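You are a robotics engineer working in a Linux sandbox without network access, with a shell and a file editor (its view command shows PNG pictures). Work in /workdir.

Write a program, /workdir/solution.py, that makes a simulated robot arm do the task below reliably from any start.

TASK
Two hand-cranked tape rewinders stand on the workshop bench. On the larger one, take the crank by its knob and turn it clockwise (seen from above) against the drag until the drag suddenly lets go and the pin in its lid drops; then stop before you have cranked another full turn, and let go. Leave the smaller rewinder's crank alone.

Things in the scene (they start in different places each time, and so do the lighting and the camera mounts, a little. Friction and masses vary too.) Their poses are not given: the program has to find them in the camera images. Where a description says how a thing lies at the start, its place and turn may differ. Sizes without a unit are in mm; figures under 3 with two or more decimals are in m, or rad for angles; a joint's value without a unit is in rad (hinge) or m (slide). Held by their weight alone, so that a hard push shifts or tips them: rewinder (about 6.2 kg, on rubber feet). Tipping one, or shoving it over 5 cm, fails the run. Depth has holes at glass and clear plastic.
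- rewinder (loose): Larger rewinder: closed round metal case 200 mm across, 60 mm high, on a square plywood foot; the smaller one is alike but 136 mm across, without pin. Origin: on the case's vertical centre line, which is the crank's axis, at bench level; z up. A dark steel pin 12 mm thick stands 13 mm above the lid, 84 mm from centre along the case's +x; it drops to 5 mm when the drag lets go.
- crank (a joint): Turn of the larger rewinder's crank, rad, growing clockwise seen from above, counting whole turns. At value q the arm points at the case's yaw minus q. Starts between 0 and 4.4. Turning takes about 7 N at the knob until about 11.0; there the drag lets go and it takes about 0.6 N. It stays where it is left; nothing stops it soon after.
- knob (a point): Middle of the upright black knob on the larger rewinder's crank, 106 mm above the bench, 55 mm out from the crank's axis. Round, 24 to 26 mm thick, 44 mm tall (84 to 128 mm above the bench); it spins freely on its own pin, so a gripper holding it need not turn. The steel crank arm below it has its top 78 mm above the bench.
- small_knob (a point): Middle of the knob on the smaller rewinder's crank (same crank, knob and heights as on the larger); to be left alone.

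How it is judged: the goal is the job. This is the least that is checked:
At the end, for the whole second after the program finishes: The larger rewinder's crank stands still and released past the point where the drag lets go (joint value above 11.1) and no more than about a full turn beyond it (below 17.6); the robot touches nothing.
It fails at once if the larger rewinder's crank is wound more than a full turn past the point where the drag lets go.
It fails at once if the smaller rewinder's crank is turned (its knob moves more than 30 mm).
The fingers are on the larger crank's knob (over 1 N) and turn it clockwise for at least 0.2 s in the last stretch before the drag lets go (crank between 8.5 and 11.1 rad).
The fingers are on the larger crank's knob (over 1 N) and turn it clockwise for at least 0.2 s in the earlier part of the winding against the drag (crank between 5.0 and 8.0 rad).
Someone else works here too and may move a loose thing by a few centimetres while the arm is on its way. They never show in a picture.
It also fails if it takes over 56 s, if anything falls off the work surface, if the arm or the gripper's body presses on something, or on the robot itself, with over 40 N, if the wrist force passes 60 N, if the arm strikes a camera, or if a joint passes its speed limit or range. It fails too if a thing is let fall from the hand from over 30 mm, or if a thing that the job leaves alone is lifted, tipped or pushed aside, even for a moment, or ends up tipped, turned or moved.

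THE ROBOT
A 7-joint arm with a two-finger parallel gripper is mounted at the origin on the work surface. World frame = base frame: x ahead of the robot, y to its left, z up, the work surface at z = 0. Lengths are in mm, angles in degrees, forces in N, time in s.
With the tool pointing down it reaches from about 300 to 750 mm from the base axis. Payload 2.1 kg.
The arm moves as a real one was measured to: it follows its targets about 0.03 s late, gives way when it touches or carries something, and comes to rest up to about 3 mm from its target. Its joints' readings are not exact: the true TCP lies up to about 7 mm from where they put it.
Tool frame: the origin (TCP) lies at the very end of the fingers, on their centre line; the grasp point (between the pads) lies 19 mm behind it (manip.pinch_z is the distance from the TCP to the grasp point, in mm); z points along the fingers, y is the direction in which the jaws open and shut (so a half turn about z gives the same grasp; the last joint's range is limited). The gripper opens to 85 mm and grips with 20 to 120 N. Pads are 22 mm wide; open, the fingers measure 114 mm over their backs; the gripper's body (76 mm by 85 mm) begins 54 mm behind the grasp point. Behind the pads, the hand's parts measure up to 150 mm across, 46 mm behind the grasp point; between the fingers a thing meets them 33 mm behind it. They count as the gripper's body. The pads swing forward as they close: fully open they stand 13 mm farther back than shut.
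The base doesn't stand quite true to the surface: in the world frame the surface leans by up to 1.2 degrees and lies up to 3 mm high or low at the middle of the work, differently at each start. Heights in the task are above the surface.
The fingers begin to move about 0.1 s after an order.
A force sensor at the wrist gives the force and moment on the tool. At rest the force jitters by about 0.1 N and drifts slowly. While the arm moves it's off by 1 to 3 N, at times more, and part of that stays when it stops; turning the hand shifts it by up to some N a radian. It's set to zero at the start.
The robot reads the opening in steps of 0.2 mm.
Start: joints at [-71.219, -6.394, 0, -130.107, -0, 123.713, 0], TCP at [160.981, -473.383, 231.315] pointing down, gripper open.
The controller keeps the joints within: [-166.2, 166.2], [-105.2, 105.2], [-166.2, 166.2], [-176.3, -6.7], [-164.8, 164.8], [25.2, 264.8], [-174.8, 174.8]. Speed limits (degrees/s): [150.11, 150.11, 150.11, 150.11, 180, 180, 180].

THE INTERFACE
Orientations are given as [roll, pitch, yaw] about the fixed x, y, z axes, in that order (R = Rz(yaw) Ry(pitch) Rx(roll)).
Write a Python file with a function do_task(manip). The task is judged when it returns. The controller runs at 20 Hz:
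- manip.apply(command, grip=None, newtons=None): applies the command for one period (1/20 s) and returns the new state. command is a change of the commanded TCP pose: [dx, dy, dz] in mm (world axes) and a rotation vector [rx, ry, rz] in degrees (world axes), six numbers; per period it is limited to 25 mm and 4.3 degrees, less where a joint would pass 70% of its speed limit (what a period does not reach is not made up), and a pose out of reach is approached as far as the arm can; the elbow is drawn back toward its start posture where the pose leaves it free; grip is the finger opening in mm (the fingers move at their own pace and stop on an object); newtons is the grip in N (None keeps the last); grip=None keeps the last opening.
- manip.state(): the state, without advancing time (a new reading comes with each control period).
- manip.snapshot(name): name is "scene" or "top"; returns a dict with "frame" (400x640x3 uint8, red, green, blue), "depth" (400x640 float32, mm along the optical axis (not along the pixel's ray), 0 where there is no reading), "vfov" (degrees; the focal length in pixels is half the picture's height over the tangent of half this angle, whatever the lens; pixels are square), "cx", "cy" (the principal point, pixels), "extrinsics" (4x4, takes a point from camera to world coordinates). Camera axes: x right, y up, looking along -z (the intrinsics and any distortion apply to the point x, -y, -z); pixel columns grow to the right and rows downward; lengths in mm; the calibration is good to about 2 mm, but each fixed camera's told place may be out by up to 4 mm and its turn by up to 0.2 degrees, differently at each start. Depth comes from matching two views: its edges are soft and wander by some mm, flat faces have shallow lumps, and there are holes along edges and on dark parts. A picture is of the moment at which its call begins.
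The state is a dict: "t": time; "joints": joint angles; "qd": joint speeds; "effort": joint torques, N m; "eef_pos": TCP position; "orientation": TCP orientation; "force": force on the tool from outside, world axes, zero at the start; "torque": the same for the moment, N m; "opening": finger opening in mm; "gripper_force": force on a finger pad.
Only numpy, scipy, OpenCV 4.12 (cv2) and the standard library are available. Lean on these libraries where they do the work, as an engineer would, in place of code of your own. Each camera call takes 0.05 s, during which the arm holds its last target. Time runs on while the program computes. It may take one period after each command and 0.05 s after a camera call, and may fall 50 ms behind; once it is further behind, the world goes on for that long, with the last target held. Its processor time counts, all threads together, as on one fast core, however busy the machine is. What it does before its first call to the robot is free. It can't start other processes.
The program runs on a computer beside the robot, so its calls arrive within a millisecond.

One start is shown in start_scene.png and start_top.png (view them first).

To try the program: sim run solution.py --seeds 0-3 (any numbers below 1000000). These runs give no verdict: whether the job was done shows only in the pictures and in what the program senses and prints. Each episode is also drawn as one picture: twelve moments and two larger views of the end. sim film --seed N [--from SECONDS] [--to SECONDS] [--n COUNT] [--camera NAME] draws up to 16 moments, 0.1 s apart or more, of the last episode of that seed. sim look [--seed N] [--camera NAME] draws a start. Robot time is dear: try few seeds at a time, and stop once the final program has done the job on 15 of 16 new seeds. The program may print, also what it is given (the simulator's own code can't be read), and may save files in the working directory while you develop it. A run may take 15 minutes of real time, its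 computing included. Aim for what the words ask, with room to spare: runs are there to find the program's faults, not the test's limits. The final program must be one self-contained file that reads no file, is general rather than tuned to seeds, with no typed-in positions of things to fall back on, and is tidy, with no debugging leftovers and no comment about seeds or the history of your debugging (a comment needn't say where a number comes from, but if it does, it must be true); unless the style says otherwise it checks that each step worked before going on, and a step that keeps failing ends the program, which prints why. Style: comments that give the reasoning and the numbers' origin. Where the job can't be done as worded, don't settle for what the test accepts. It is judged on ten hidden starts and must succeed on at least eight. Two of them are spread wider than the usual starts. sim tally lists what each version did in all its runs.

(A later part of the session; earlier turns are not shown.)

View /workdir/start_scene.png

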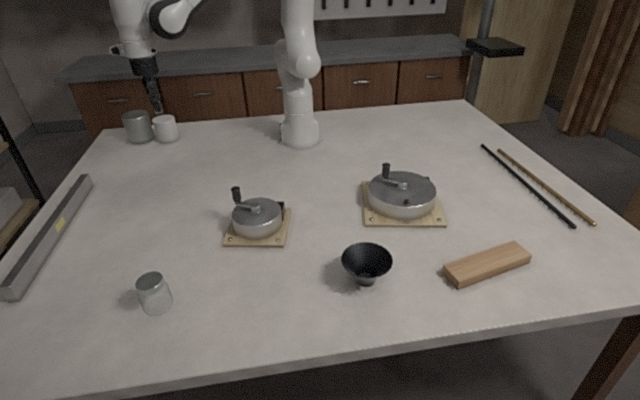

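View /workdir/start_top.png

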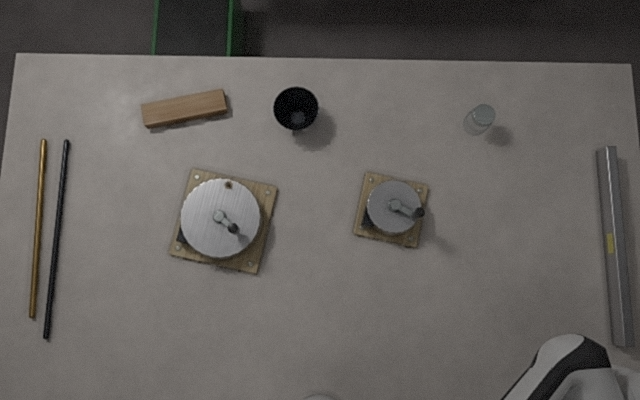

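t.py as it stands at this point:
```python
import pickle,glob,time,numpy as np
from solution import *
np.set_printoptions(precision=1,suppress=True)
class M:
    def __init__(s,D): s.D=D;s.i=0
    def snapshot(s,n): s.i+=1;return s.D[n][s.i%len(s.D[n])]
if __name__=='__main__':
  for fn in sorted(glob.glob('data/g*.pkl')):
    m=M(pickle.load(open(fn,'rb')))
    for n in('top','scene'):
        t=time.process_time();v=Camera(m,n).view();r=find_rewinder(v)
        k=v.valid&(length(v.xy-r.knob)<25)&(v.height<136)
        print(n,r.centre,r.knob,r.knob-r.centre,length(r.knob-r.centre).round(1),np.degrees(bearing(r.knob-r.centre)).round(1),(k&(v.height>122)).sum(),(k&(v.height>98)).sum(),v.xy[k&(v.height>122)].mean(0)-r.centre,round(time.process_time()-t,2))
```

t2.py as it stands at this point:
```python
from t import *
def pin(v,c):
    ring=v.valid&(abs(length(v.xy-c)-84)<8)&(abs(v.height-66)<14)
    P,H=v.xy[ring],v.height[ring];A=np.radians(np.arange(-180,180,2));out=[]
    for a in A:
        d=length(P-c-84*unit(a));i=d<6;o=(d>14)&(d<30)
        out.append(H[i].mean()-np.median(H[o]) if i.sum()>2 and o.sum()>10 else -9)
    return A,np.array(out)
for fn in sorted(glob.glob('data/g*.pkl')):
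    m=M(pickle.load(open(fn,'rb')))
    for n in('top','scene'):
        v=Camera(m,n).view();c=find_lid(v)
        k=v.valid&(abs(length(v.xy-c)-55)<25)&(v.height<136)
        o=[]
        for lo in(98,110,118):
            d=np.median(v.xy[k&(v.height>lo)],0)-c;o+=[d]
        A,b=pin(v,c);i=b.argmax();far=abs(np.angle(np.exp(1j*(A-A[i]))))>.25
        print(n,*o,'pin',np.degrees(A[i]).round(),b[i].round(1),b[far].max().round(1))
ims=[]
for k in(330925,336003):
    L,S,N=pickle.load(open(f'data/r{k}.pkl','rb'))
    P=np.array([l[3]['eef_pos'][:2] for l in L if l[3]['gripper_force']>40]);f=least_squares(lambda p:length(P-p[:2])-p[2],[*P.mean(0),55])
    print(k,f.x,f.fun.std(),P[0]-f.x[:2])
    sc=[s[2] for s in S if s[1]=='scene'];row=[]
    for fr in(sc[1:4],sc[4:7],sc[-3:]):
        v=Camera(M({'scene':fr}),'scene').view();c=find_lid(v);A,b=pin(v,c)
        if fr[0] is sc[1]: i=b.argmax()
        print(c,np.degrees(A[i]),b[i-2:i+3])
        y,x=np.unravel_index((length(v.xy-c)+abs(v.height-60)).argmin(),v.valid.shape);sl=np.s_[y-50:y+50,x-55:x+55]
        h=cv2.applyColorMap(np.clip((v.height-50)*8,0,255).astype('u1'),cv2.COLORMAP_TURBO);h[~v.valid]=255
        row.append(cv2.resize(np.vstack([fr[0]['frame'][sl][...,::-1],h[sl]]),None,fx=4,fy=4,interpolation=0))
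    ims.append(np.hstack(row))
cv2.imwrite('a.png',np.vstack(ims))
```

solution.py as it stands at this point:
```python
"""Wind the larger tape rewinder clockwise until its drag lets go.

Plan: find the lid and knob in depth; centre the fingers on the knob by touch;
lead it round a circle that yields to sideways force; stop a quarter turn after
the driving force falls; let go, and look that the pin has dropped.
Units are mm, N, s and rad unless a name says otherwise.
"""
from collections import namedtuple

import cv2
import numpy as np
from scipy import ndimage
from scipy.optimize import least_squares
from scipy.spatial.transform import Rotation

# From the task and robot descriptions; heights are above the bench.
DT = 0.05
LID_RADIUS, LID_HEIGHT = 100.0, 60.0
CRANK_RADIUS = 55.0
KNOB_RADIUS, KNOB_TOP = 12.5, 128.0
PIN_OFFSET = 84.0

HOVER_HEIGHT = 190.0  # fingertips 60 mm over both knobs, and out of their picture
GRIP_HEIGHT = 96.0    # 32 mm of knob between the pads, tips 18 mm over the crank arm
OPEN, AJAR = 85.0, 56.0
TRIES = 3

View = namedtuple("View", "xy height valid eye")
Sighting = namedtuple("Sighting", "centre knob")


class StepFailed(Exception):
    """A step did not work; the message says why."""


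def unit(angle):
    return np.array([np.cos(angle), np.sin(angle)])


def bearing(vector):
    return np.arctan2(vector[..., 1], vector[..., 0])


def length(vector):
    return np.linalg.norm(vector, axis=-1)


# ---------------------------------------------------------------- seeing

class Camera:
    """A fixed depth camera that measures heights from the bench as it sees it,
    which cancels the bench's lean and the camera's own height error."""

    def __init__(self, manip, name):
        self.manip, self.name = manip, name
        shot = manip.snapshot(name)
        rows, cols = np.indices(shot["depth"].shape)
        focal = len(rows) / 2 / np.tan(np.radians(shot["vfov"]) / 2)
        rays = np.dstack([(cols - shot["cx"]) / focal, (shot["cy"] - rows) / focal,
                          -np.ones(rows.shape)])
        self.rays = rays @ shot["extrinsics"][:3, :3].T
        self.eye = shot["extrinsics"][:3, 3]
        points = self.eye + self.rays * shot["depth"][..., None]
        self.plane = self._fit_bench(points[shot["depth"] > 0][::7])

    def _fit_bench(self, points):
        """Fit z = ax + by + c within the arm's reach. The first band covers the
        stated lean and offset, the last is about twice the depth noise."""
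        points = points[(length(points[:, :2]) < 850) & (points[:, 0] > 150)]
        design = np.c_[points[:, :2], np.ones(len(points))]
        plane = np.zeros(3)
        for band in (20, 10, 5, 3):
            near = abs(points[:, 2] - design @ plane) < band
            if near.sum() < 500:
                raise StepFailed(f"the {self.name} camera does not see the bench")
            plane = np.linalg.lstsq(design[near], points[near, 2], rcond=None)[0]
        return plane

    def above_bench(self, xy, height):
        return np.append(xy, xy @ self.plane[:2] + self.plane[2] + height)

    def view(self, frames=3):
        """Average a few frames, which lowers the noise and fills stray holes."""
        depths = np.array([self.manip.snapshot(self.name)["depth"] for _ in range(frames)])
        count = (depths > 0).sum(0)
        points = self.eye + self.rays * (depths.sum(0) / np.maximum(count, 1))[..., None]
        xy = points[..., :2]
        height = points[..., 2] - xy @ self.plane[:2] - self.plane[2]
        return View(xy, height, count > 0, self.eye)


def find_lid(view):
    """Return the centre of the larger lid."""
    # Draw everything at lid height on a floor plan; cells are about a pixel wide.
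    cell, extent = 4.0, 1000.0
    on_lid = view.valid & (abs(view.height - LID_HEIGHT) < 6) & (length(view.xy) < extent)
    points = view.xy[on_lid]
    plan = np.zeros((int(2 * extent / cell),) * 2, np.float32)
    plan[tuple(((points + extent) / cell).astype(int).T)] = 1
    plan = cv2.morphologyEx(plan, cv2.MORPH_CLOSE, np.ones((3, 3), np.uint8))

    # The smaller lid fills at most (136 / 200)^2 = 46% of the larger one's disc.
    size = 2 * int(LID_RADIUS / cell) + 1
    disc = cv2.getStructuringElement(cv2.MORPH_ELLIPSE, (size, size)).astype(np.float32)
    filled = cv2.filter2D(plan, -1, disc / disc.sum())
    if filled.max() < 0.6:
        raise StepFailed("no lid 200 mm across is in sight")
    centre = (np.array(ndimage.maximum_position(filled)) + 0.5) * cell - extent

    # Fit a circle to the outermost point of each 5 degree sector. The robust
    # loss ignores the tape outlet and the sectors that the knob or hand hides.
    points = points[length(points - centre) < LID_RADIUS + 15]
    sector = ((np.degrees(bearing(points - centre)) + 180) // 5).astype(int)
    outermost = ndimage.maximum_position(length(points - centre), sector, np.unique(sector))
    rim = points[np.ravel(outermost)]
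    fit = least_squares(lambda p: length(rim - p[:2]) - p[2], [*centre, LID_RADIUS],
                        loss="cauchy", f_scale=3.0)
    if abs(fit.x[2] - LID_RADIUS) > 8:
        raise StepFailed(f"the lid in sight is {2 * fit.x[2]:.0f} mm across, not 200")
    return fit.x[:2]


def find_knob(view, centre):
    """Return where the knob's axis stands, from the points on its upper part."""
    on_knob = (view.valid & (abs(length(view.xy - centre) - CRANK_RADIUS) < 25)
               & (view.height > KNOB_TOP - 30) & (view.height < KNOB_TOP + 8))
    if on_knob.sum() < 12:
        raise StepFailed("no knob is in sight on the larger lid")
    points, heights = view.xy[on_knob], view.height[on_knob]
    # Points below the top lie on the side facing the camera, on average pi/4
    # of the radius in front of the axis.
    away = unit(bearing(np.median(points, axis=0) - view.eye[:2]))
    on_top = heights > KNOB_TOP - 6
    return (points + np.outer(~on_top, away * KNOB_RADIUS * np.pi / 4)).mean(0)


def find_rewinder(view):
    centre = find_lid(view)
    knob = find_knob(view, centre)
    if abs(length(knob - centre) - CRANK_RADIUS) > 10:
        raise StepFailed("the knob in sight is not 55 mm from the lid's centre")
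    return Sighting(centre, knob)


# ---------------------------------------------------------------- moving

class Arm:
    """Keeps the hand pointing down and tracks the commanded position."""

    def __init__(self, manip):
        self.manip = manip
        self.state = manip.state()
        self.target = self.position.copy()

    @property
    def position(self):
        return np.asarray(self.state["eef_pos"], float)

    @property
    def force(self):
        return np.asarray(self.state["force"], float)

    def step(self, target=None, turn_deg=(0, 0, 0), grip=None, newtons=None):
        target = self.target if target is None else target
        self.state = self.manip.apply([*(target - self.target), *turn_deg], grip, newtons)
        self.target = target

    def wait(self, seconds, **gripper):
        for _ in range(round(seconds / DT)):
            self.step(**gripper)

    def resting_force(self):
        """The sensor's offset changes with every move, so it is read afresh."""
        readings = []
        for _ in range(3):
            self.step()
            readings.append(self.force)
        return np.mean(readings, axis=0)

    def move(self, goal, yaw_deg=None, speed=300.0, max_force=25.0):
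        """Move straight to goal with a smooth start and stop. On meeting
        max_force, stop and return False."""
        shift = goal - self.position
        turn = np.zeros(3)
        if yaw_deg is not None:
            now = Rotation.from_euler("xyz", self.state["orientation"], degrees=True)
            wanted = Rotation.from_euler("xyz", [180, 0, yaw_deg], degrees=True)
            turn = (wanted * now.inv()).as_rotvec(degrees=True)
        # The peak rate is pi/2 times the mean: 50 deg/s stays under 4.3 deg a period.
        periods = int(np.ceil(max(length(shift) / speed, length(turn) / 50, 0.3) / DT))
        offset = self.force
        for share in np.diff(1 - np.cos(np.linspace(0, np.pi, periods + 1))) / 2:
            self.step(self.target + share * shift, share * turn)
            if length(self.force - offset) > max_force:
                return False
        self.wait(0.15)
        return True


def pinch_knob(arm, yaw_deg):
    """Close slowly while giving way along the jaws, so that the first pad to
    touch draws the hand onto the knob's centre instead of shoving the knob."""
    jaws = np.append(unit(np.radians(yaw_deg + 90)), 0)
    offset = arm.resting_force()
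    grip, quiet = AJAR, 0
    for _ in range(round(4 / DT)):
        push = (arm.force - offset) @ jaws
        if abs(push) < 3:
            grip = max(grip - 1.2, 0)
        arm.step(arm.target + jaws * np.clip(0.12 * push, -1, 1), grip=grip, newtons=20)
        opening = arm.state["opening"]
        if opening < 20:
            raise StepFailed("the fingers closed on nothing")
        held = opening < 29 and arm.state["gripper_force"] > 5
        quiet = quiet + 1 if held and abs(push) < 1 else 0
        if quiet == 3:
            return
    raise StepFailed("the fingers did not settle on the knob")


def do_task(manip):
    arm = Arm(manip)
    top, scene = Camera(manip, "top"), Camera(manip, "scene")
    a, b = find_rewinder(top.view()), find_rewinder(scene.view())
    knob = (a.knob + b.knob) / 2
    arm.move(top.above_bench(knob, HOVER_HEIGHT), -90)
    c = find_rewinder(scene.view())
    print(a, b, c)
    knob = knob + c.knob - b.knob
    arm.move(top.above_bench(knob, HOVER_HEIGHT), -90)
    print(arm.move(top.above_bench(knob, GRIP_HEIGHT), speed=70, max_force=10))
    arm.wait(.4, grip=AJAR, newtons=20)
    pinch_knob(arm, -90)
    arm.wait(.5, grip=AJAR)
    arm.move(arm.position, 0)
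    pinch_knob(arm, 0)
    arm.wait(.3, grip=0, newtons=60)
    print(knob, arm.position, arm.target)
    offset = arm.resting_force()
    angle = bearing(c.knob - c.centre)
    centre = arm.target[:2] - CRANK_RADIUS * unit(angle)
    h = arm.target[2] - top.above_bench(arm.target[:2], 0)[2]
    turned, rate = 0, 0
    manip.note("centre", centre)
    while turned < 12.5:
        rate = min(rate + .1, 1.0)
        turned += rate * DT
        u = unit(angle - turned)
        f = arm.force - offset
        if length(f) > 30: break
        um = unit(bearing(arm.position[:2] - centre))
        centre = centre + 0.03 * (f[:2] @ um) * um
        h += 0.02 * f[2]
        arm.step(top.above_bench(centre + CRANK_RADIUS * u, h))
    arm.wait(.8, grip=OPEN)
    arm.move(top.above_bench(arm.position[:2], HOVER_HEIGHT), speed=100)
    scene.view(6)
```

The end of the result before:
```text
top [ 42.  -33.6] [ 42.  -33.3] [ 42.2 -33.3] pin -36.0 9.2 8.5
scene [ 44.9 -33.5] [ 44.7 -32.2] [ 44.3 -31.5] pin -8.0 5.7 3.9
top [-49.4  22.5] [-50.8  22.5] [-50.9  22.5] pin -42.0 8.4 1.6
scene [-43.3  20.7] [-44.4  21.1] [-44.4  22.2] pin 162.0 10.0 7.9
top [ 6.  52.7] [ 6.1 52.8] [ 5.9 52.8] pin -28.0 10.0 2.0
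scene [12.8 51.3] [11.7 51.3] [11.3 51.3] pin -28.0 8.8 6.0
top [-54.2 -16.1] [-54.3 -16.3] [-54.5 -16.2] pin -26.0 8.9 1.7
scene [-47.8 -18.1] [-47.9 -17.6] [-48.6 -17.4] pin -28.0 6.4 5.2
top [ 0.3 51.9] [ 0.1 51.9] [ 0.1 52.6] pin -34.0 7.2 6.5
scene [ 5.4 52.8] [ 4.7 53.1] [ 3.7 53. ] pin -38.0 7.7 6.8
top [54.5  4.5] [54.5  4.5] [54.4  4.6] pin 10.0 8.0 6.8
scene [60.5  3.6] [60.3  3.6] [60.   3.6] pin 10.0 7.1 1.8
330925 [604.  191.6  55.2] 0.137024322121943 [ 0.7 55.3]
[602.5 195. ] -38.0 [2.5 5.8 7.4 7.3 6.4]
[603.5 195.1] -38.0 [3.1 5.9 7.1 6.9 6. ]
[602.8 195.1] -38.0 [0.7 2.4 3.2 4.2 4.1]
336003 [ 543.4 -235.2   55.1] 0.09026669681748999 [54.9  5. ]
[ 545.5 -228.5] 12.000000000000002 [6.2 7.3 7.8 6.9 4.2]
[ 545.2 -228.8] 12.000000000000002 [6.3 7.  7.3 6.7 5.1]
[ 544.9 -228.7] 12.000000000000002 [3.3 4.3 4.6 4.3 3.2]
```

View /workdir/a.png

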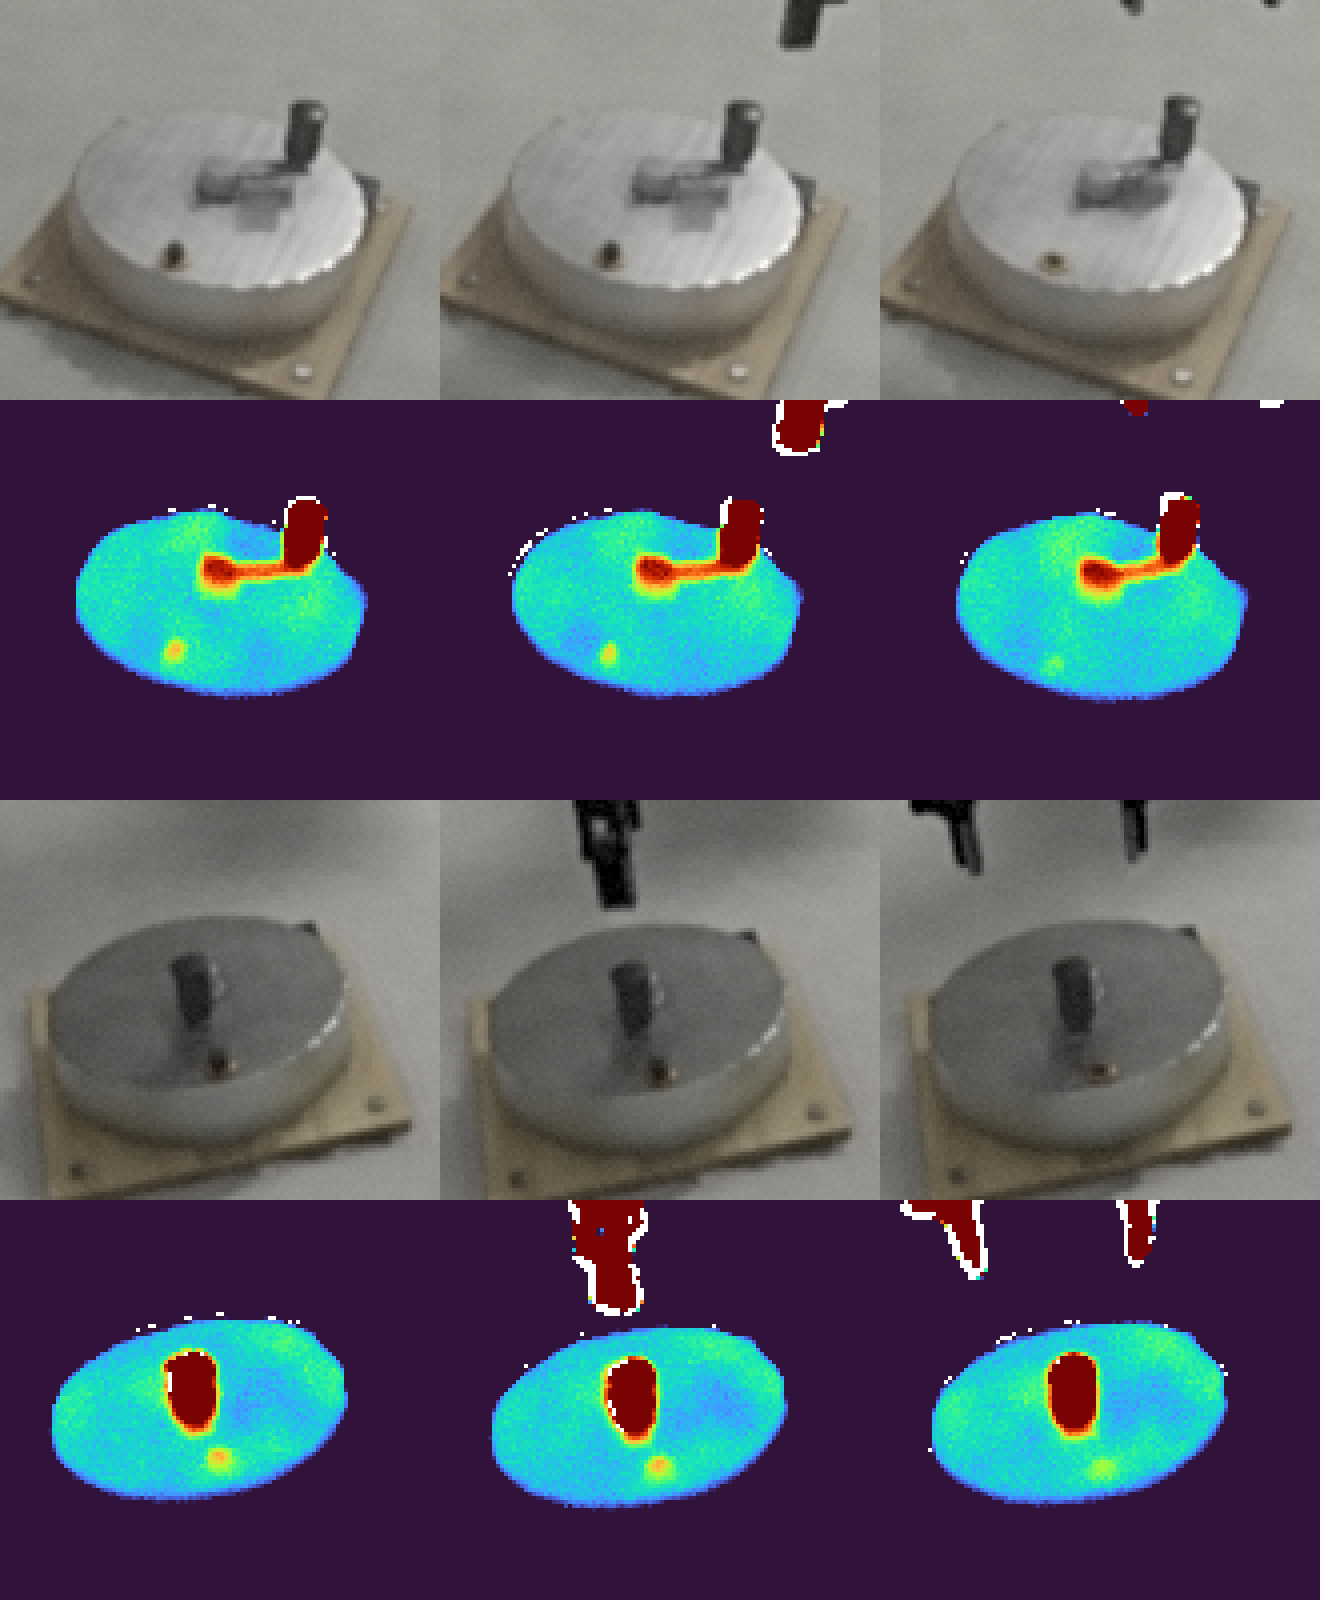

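```bash
cd /workdir; cat > solution.py <<'E'
"""Wind the larger tape rewinder clockwise until its drag lets go.

Plan: find the lid and knob in depth; centre the fingers on the knob by touch;
lead it round a circle that is refitted to the path the knob really takes; stop
a third of a turn after the driving force falls; let go and lift clear.
Units are mm, N, s and rad unless a name says otherwise.
"""
from collections import namedtuple

import cv2
import numpy as np
from scipy import ndimage
from scipy.optimize import least_squares
from scipy.spatial.transform import Rotation

# From the task and robot descriptions; heights are above the bench.
DT = 0.05
LID_RADIUS, LID_HEIGHT = 100.0, 60.0
CRANK_RADIUS = 55.0
KNOB_RADIUS, KNOB_TOP = 12.5, 128.0
OPEN = 85.0

TURN = 2 * np.pi
HOVER_HEIGHT = 190.0  # tips 60 mm over both knobs; the scene camera sees under them
GRIP_HEIGHT = 96.0    # 32 mm of knob between the pads, tips 18 mm over the crank arm
AJAR = 60.0           # 17 mm either side of the knob, for camera plus arm error
EMPTY = 19.0          # a gripped knob reads only 1 or 2 mm under its 24 to 26
GRIP_FORCE = 60.0     # two pads hold the 7 N drag even at a friction of 0.1
MOVED = 6.0           # well over a sighting's noise, well under "a few centimetres"
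CRANK_RATE = 1.0      # rad/s: the longest winding takes about 12 s
JAM_FORCE = 22.0      # three times the drag, about a third of the rewinder's weight
OVERRUN = TURN / 3    # clearly past the release, far short of the full turn allowed
# From a start of 0 to 4.4, any travel of 11.1 to 13.2 ends between 11.1 and 17.6.
MAX_TRAVEL = 12.2
DEADLINE = 50.0       # leaves time to let go and lift within the 56 s
TRIES = 4

View = namedtuple("View", "xy height valid eye")
Sighting = namedtuple("Sighting", "centre knob")


class StepFailed(Exception):
    """A step did not work; the message says why."""


def unit(angle):
    return np.array([np.cos(angle), np.sin(angle)])


def bearing(vector):
    return np.arctan2(vector[..., 1], vector[..., 0])


def length(vector):
    return np.linalg.norm(vector, axis=-1)


# ---------------------------------------------------------------- seeing

class Camera:
    """A fixed depth camera that measures heights from the bench as it sees it,
    which cancels the bench's lean and the camera's own height error."""

    def __init__(self, manip, name):
        self.manip, self.name = manip, name
        shot = manip.snapshot(name)
        rows, cols = np.indices(shot["depth"].shape)
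        focal = len(rows) / 2 / np.tan(np.radians(shot["vfov"]) / 2)
        rays = np.dstack([(cols - shot["cx"]) / focal, (shot["cy"] - rows) / focal,
                          -np.ones(rows.shape)])
        self.rays = rays @ shot["extrinsics"][:3, :3].T
        self.eye = shot["extrinsics"][:3, 3]
        points = self.eye + self.rays * shot["depth"][..., None]
        self.plane = self._fit_bench(points[shot["depth"] > 0][::7])

    def _fit_bench(self, points):
        """Fit z = ax + by + c in front of the arm. The first band covers the
        stated lean and offset, the last is about twice the depth noise."""
        points = points[(length(points[:, :2]) < 850) & (points[:, 0] > 150)]
        design = np.c_[points[:, :2], np.ones(len(points))]
        plane = np.zeros(3)
        for band in (20, 10, 5, 3):
            near = abs(points[:, 2] - design @ plane) < band
            if near.sum() < 500:
                raise StepFailed(f"the {self.name} camera does not see the bench")
            plane = np.linalg.lstsq(design[near], points[near, 2], rcond=None)[0]
        return plane

    def above_bench(self, xy, height):
        return np.append(xy, xy @ self.plane[:2] + self.plane[2] + height)

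    def view(self):
        """Average three frames, which lowers the noise and fills stray holes."""
        depths = np.array([self.manip.snapshot(self.name)["depth"] for _ in range(3)])
        count = (depths > 0).sum(0)
        points = self.eye + self.rays * (depths.sum(0) / np.maximum(count, 1))[..., None]
        xy = points[..., :2]
        height = points[..., 2] - xy @ self.plane[:2] - self.plane[2]
        return View(xy, height, count > 0, self.eye)


def lid_points(view):
    """Everything at lid height, give or take four times the depth noise."""
    return view.xy[view.valid & (abs(view.height - LID_HEIGHT) < 6)]


def fit_rim(view, guess):
    """Return the larger lid's centre, from a circle through the outermost point
    of each 5 degree sector. The robust loss ignores the tape outlet and the
    sectors that the knob or the hand hides."""
    points = lid_points(view)
    points = points[length(points - guess) < LID_RADIUS + 15]
    if len(points) < 300:
        raise StepFailed("too little of the larger lid is in sight")
    sector = ((np.degrees(bearing(points - guess)) + 180) // 5).astype(int)
    outermost = ndimage.maximum_position(length(points - guess), sector, np.unique(sector))
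    rim = points[np.ravel(outermost)]
    fit = least_squares(lambda p: length(rim - p[:2]) - p[2], [*guess, LID_RADIUS],
                        loss="cauchy", f_scale=3.0)
    if abs(fit.x[2] - LID_RADIUS) > 8:
        raise StepFailed("no lid 200 mm across is where it was expected")
    return fit.x[:2]


def find_lid(view):
    """Return the larger lid's centre: draw a floor plan at lid height, in cells
    a little wider than a pixel, and find where it best fills a 200 mm disc."""
    cell, extent = 4.0, 1000.0
    points = lid_points(view)
    points = points[length(points) < extent]
    plan = np.zeros((int(2 * extent / cell),) * 2, np.float32)
    plan[tuple(((points + extent) / cell).astype(int).T)] = 1
    plan = cv2.morphologyEx(plan, cv2.MORPH_CLOSE, np.ones((3, 3), np.uint8))

    size = 2 * int(LID_RADIUS / cell) + 1
    disc = cv2.getStructuringElement(cv2.MORPH_ELLIPSE, (size, size)).astype(np.float32)
    filled = cv2.filter2D(plan, -1, disc / disc.sum())
    if filled.max() < 0.6:  # the smaller lid fills only (136 / 200)^2 = 46%
        raise StepFailed("no lid 200 mm across is in sight")
    return fit_rim(view, (np.array(ndimage.maximum_position(filled)) + 0.5) * cell - extent)


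def find_knob(view, centre):
    """Return where the knob's axis stands, from the points on its upper part."""
    on_knob = (view.valid & (abs(length(view.xy - centre) - CRANK_RADIUS) < 25)
               & (view.height > KNOB_TOP - 30) & (view.height < KNOB_TOP + 8))
    if on_knob.sum() < 12:
        raise StepFailed("no knob is in sight on the larger lid")
    seen = np.median(view.xy[on_knob], axis=0)
    # A slanting camera sees the knob's near side. Comparing the two cameras puts
    # the axis about half a radius farther along the line of sight.
    sight = np.append(seen, KNOB_TOP) - view.eye
    return seen + KNOB_RADIUS / 2 * sight[:2] / length(sight)


def find_rewinder(view):
    centre = find_lid(view)
    knob = find_knob(view, centre)
    if abs(length(knob - centre) - CRANK_RADIUS) > 12:
        raise StepFailed("the knob in sight is not 55 mm from the lid's centre")
    return Sighting(centre, knob)


def scene_correction(top, scene):
    """The arm hides the work from the top camera, so the scene camera guides it.
    Their errors are independent: return the shift to midway between the two."""
    difference = find_lid(top.view()) - find_lid(scene.view())
    if length(difference) > 25:  # each is good to about 10 mm at worst
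        raise StepFailed("the cameras disagree on where the larger rewinder is")
    return difference / 2


# ---------------------------------------------------------------- moving

class Arm:
    """Sends commands, and keeps the latest state and the commanded position."""

    def __init__(self, manip):
        self.manip = manip
        self.state = manip.state()
        self.target = self.position

    @property
    def position(self):
        return np.array(self.state["eef_pos"], float)

    @property
    def force(self):
        return np.array(self.state["force"], float)

    def step(self, target=None, turn_deg=(0, 0, 0), grip=None, newtons=None):
        target = self.target if target is None else target
        self.state = self.manip.apply([*(target - self.target), *turn_deg], grip, newtons)
        self.target = target

    def wait(self, seconds, **gripper):
        for _ in range(round(seconds / DT)):
            self.step(**gripper)

    def set_opening(self, opening):
        for _ in range(round(1.5 / DT)):
            self.step(grip=opening, newtons=20)
            if abs(self.state["opening"] - opening) < 2:
                return
        raise StepFailed(f"the fingers did not reach an opening of {opening:.0f} mm")

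    def resting_force(self):
        """The sensor's offset changes with every move, so it is read afresh."""
        readings = []
        for _ in range(3):
            self.step()
            readings.append(self.force)
        return np.mean(readings, axis=0)

    def move(self, goal, yaw_deg=None, speed=300.0, max_force=25.0):
        """Move straight to goal with a smooth start and stop; with yaw_deg, also
        turn the hand to point down at that yaw."""
        shift = goal - self.position
        turn_deg = np.zeros(3)
        if yaw_deg is not None:
            now = Rotation.from_euler("xyz", self.state["orientation"], degrees=True)
            wanted = Rotation.from_euler("xyz", [180, 0, yaw_deg], degrees=True)
            turn_deg = (wanted * now.inv()).as_rotvec(degrees=True)
        # The peak rate is pi/2 times the mean: 50 deg/s stays under 4.3 deg a period.
        periods = int(np.ceil(max(length(shift) / speed, length(turn_deg) / 50, 0.3) / DT))
        offset = self.force
        for share in np.diff(1 - np.cos(np.linspace(0, np.pi, periods + 1))) / 2:
            self.step(self.target + share * shift, share * turn_deg)
            if length(self.force - offset) > max_force:
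                raise StepFailed("the hand met something on its way")
        self.wait(0.15)
        if length(goal - self.position) > 10:  # it rests within about 3 mm
            raise StepFailed("the arm did not reach its goal")


# ---------------------------------------------------------------- the job

def reach_knob(arm, scene, correction, twist_deg):
    """Bring the open fingers down around the knob; return the sighting used.
    Someone may move the rewinder meanwhile, so every move ends with a look."""
    seen = find_rewinder(scene.view())
    for _ in range(TRIES):
        yaw_deg = np.degrees(bearing(seen.centre)) + twist_deg
        arm.move(scene.above_bench(seen.knob + correction, HOVER_HEIGHT), yaw_deg)
        before, seen = seen, find_rewinder(scene.view())
        if length(seen.knob - before.knob) < MOVED:
            break
    else:
        raise StepFailed("the rewinder keeps moving")
    arm.move(scene.above_bench(seen.knob + correction, GRIP_HEIGHT), speed=70, max_force=8)
    if length(fit_rim(scene.view(), seen.centre) - seen.centre) > MOVED:
        raise StepFailed("the rewinder moved while the hand came down")
    return seen


def pinch_knob(arm, yaw_deg):
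    """Close slowly at this yaw while giving way along the jaws, so that the first
    pad to touch draws the hand onto the knob's centre instead of shoving it.
    Return the force sensor's offset, read while nothing was touched."""
    arm.set_opening(AJAR)
    arm.move(arm.position, yaw_deg)
    offset = arm.resting_force()
    jaws = np.append(unit(np.radians(yaw_deg + 90)), 0)
    grip, quiet = AJAR, 0
    for _ in range(round(5 / DT)):
        push = (arm.force - offset) @ jaws
        if abs(push) < 3:  # under the drag, so the crank stays put
            grip = max(grip - 1.2, 0)
        # The arm was measured to yield nearly 1 mm per N, so this gain sheds
        # about a seventh of the push each period: too little to oscillate.
        arm.step(arm.target + jaws * np.clip(0.12 * push, -1, 1), grip=grip)
        if arm.state["opening"] < EMPTY:
            raise StepFailed("the fingers closed on nothing")
        held = arm.state["opening"] < 2 * KNOB_RADIUS + 4 and arm.state["gripper_force"] > 5
        quiet = quiet + 1 if held and abs(push) < 1 else 0
        if quiet == 3:
            return offset
    raise StepFailed("the fingers did not settle on the knob")


class DragRecord:
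    """Driving force against clockwise travel; it carries on across a new grasp."""

    def __init__(self):
        self.angle = None
        self.travel = 0.0
        self.samples = []
        self.released_at = None

    def add(self, angle, drag):
        if self.angle is not None:
            self.travel += (self.angle - angle + np.pi) % TURN - np.pi
        self.angle = angle
        self.samples.append((self.travel, drag))

        # The release is at least 11.0 - 4.4 = 6.6 away, so a full turn against
        # the drag always comes first. A window of 0.5 averages ten readings, and
        # the fall shows once about half of it lies past the release.
        window = 0.5
        if self.released_at is None:
            if self.travel > TURN + window and self.fallen_since(self.travel - window):
                self.released_at = self.travel - window / 2
        elif not self.fallen_since(self.released_at):
            self.released_at = None  # only a dip

    def mean(self, start, end):
        travel, drag = np.transpose(self.samples)
        return np.interp(np.linspace(start, end, 100), np.maximum.accumulate(travel), drag).mean()

    def fallen_since(self, start):
        """Has the force fallen by half the drag? The sensor's error of a few N
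        cancels between the same arcs of two turns, and over a whole turn."""
        fall = self.mean(start - TURN, self.travel - TURN) - self.mean(start, self.travel)
        return fall > self.mean(start - TURN, start) / 2

    @property
    def remaining(self):
        end = np.inf if self.released_at is None else self.released_at + OVERRUN
        return min(end, MAX_TRAVEL) - self.travel


def fit_axis(path, guess):
    """The crank is far stiffer than the arm, so the hand's measured path is an arc
    about the true axis. A weak pull to the guess steadies a still short arc."""
    path = np.array(path)
    return least_squares(lambda c: np.r_[length(path - c) - CRANK_RADIUS, 0.3 * (c - guess)],
                         guess, method="lm").x


def wind(arm, scene, seen, offset, record):
    """Lead the held knob clockwise, parallel to the bench, until the record says
    to stop. The knob spins on its pin, so the hand keeps its yaw."""
    arm.wait(0.3, grip=0, newtons=GRIP_FORCE)
    lead = bearing(seen.knob - seen.centre)
    guess = arm.position[:2] - CRANK_RADIUS * unit(lead)
    height = arm.target[2] - scene.above_bench(arm.target[:2], 0)[2]
    path, rate = [], 0.0
    while record.remaining > 0:
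        force = arm.force - offset
        path.append(arm.position[:2])
        axis = fit_axis(path, guess)
        spoke = path[-1] - axis
        if arm.state["opening"] < EMPTY:
            raise StepFailed("the knob slipped from the fingers")
        if length(force) > JAM_FORCE:
            raise StepFailed(f"the crank resists with {length(force):.0f} N")
        if arm.state["t"] > DEADLINE:
            raise StepFailed("time ran out while winding")
        record.add(bearing(spoke), force[:2] @ unit(bearing(spoke) + np.pi / 2))
        # Speed up over half a second; slow down over the last third of a radian.
        rate = min(rate + 2 * DT, CRANK_RATE, 0.3 + 2 * record.remaining)
        lead -= rate * DT
        arm.step(scene.above_bench(axis + CRANK_RADIUS * unit(lead), height))
    arm.wait(0.2)


def let_go(arm, scene):
    """Take the load off the fingers, open them and rise clear of both knobs."""
    clear = scene.above_bench(arm.position[:2], HOVER_HEIGHT)
    for target in np.linspace(arm.target, arm.position, 5)[1:]:
        arm.step(target)
    arm.set_opening(OPEN)
    if arm.position[2] < clear[2]:
        arm.move(clear, speed=100)


def wind_rewinder(manip):
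    """Grasp and wind, starting afresh from a new look if a step fails."""
    arm = Arm(manip)
    top, scene = Camera(manip, "top"), Camera(manip, "scene")
    record, correction = DragRecord(), None
    # Camera and arm errors can add up to half a pad's width, so two pinches at
    # right angles centre the hand. Yaws taken from the rewinder's bearing keep
    # the last joint near 90 and 0 degrees, well inside its range.
    twists_deg = [-90, 0]
    for attempt in range(1, TRIES + 1):
        try:
            if correction is None:
                correction = scene_correction(top, scene)
            seen = reach_knob(arm, scene, correction, twists_deg[0])
            for twist_deg in twists_deg:
                offset = pinch_knob(arm, np.degrees(bearing(seen.centre)) + twist_deg)
            wind(arm, scene, seen, offset, record)
            return record
        except StepFailed as reason:
            print(f"Try {attempt} failed: {reason}.")
        finally:
            let_go(arm, scene)
        if arm.state["t"] > DEADLINE - 12:  # a new grasp takes about 10 s
            raise StepFailed("no time is left for another try")
        twists_deg.reverse()  # a miss across the pads then lies along the jaws
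    raise StepFailed(f"all {TRIES} tries failed")


def do_task(manip):
    try:
        record = wind_rewinder(manip)
        if record.released_at is None:
            raise StepFailed(f"no fall in the drag was felt in {record.travel:.1f} rad, "
                             "and more could overwind")
    except StepFailed as reason:
        print(f"Stopped: {reason}.")
        return
    release = record.released_at
    print(f"Done: the drag fell from {record.mean(release - TURN, release):.1f} N to "
          f"{record.mean(release, record.travel):.1f} N after {release:.1f} rad; "
          f"let go {record.travel - release:.1f} rad later.")
E
cat > ev.py <<'E'
# independent check of logged runs: crank value from the pin's bearing, pin pictures, both rewinders before/after
from t import *
import sys
def bump(v,c,knob=None):
    ring=v.valid&(abs(length(v.xy-c)-84)<8)&(abs(v.height-66)<14)
    tall=cv2.dilate((v.valid&(v.height>88)).astype('u1'),np.ones((7,7),'u1'))>0
    ring&=~tall
    P,H=v.xy[ring],v.height[ring];A=np.radians(np.arange(-180,180,2));out=[]
    for a in A:
        d=length(P-c-84*unit(a));i=d<6;o=(d>14)&(d<30)
        out.append(H[i].mean()-np.median(H[o]) if i.sum()>2 and o.sum()>10 else 0)
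    return A,np.array(out)
ims=[]
for k in sys.argv[1:]:
    L,S,N=pickle.load(open(f'data/r{k}.pkl','rb'))
    sc=[s[2] for s in S if s[1]=='scene'];tp=[s[2] for s in S if s[1]=='top']
    V=[Camera(M({'s':sc[i:i+3]}),'s').view() for i in range(1,len(sc),3)]
    vt=Camera(M({'s':tp[1:4]}),'s').view();rt=find_rewinder(vt);r0=find_rewinder(V[0]);r1=find_rewinder(V[-1]);rh=find_rewinder(V[-3])
    A,b=bump(vt,rt.centre);_,b0=bump(V[0],r0.centre);_,bh=bump(V[-3],rh.centre);_,b1=bump(V[-1],r1.centre);i=(b+b0).argmax()
    q0=(A[i]-bearing(rt.knob-rt.centre)+.5)%TURN-.5
    W=[l[3] for l in L if l[3]['gripper_force']>40];P=np.array([w['eef_pos'][:2] for w in W]);f=least_squares(lambda p:length(P-p[:2])-p[2],[*P.mean(0),55])
    an=np.unwrap(bearing(P-f.x[:2]));tr=an[0]-an[-1]
    def small(v,c):
        m=v.valid&(v.height>105)&(v.height<135)&(length(v.xy-c)>120)&(length(v.xy)<800)&(v.xy[...,0]>300)&(abs(v.xy[...,1])<480)
        return np.median(v.xy[m],0)
    w=lambda x:np.degrees(np.angle(np.exp(1j*x)))
    print(k,f'q0 {q0:.2f} qend {q0+tr:.2f} yaw {np.degrees(A[i]):.0f} pin {bh[i-10:i+11].max():.1f}>{b1[i-10:i+11].max():.1f} c',f.x[:2],'moved',rh.centre-r0.centre,'down',fit_rim(V[-2],rh.centre)-rh.centre,'shoved',r1.centre-rh.centre,'small',small(V[-1],r1.centre)-small(V[0],r0.centre),'aim',rh.knob+(rt.centre-r0.centre)/2-P[0],f'ang {w(bearing(rh.knob-rh.centre)-an[0]):.0f} {w(bearing(r1.knob-r1.centre)-an[-1]):.0f} open {min(x["opening"] for x in W):.1f} res {f.fun.std():.2f}')
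    row=[]
    for v,c,fr in((V[0],r0.centre,sc[1:4]),(V[-1],r1.centre,sc[-3:])):
        y,x=np.unravel_index((length(v.xy-c)+abs(v.height-75)).argmin(),v.valid.shape)
        row.append(cv2.resize(np.mean([f_['frame'] for f_ in fr],0).astype('u1')[y-35:y+45,x-52:x+52,::-1],None,fx=3.5,fy=3.5,interpolation=cv2.INTER_CUBIC))
    ims.append(np.hstack(row))
if len(ims)%2: ims.append(ims[0]*0)
cv2.imwrite('a.png',np.vstack([np.hstack(ims[i:i+2]) for i in range(0,len(ims),2)]))
E
sed -i 's/^    try: _task(m)/    try:\n        _task(m)\n        for _ in range(3): m.snapshot("scene")/' wrap.txt
cat > go.sh <<'E'
cat solution.py wrap.txt > dev.py; sim run dev.py --seeds $1 > out.txt; grep -v -e drawn -e printed: out.txt | sed 's/(forces smoothed.*limit)//'; python3 ev.py $(awk '$1=="log"{print $2}' out.txt)
E
sh go.sh 2-7
```

View /workdir/a.png

```text
seed 2: ran (26.75 s)
  peaks : {'wrist_N': 5.54, 'joint_speed': 0.41}
    Done: the drag fell from 4.3 N to 0.6 N after 8.1 rad; let go 2.1 rad later.
    log 320784
seed 3: ran (28.0 s)
  peaks : {'wrist_N': 5.8, 'joint_speed': 0.47}
    Done: the drag fell from 4.3 N to 0.8 N after 10.4 rad; let go 1.8 rad later.
    log 313813
seed 4: ran (28.0 s)
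  peaks : {'wrist_N': 5.76, 'joint_speed': 0.4}
    Done: the drag fell from 4.3 N to 0.7 N after 8.6 rad; let go 2.1 rad later.
    log 330751
seed 5: ran (25.0 s)
  peaks : {'wrist_N': 5.32, 'joint_speed': 0.44}
    Done: the drag fell from 4.3 N to 0.7 N after 6.6 rad; let go 2.1 rad later.
    log 324842
seed 6: ran (29.05 s)
  peaks : {'wrist_N': 5.4, 'joint_speed': 0.4}
    Done: the drag fell from 4.3 N to 0.7 N after 10.3 rad; let go 1.9 rad later.
    log 370006
seed 7: ran (27.1 s)
  peaks : {'wrist_N': 6.25, 'joint_speed': 0.42}
    Done: the drag fell from 4.3 N to 0.6 N after 8.9 rad; let go 2.1 rad later.
    log 301332
6 run
320784 q0 2.86 qend 13.01 yaw -42 pin 7.1>4.3 c [521.3 194.8] moved [0.7 0.8] down [-0.6  0.3] shoved [-1.  -0.4] small [-2.   0.5] aim [-1.3  3.3] ang 5 -2 open 23.5 res 0.10
313813 q0 0.50 qend 12.77 yaw -10 pin 6.6>3.7 c [ 501.2 -115. ] moved [-1.  -0.6] down [ 1.8 -0. ] shoved [0.2 0.3] small [ 0.5 -2.6] aim [-1.4  2.8] ang -2 2 open 23.3 res 0.10
330751 q0 2.39 qend 13.04 yaw -26 pin 6.5>2.5 c [599.9 277.3] moved [0.3 0.3] down [-0.4  0.3] shoved [-0.4 -0.4] small [-2.1  1.5] aim [-7.  -0.1] ang 3 1 open 23.0 res 0.09
324842 q0 4.37 qend 13.07 yaw -28 pin 7.8>5.3 c [600.7 -97. ] moved [ 0.9 -0.7] down [0.6 0. ] shoved [0.6 0.3] small [-1.8 -1.1] aim [-0.6  3.4] ang 0 0 open 23.1 res 0.09
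370006 q0 0.53 qend 12.80 yaw -14 pin 6.7>2.9 c [543.2 173.5] moved [-0.3  0.8] down [ 0.6 -0.5] shoved [ 0.2 -0.6] small [-1.7  2.2] aim [-3.2  2.1] ang -2 0 open 23.1 res 0.09
301332 q0 2.05 qend 13.03 yaw -2 pin 7.4>4.3 c [522.9 -46.3] moved [-1.1  0.1] down [-0.1  0.5] shoved [-1.3  0.1] small [-3.1 -0. ] aim [-1.6  3.8] ang 2 -1 open 23.1 res 0.09
```

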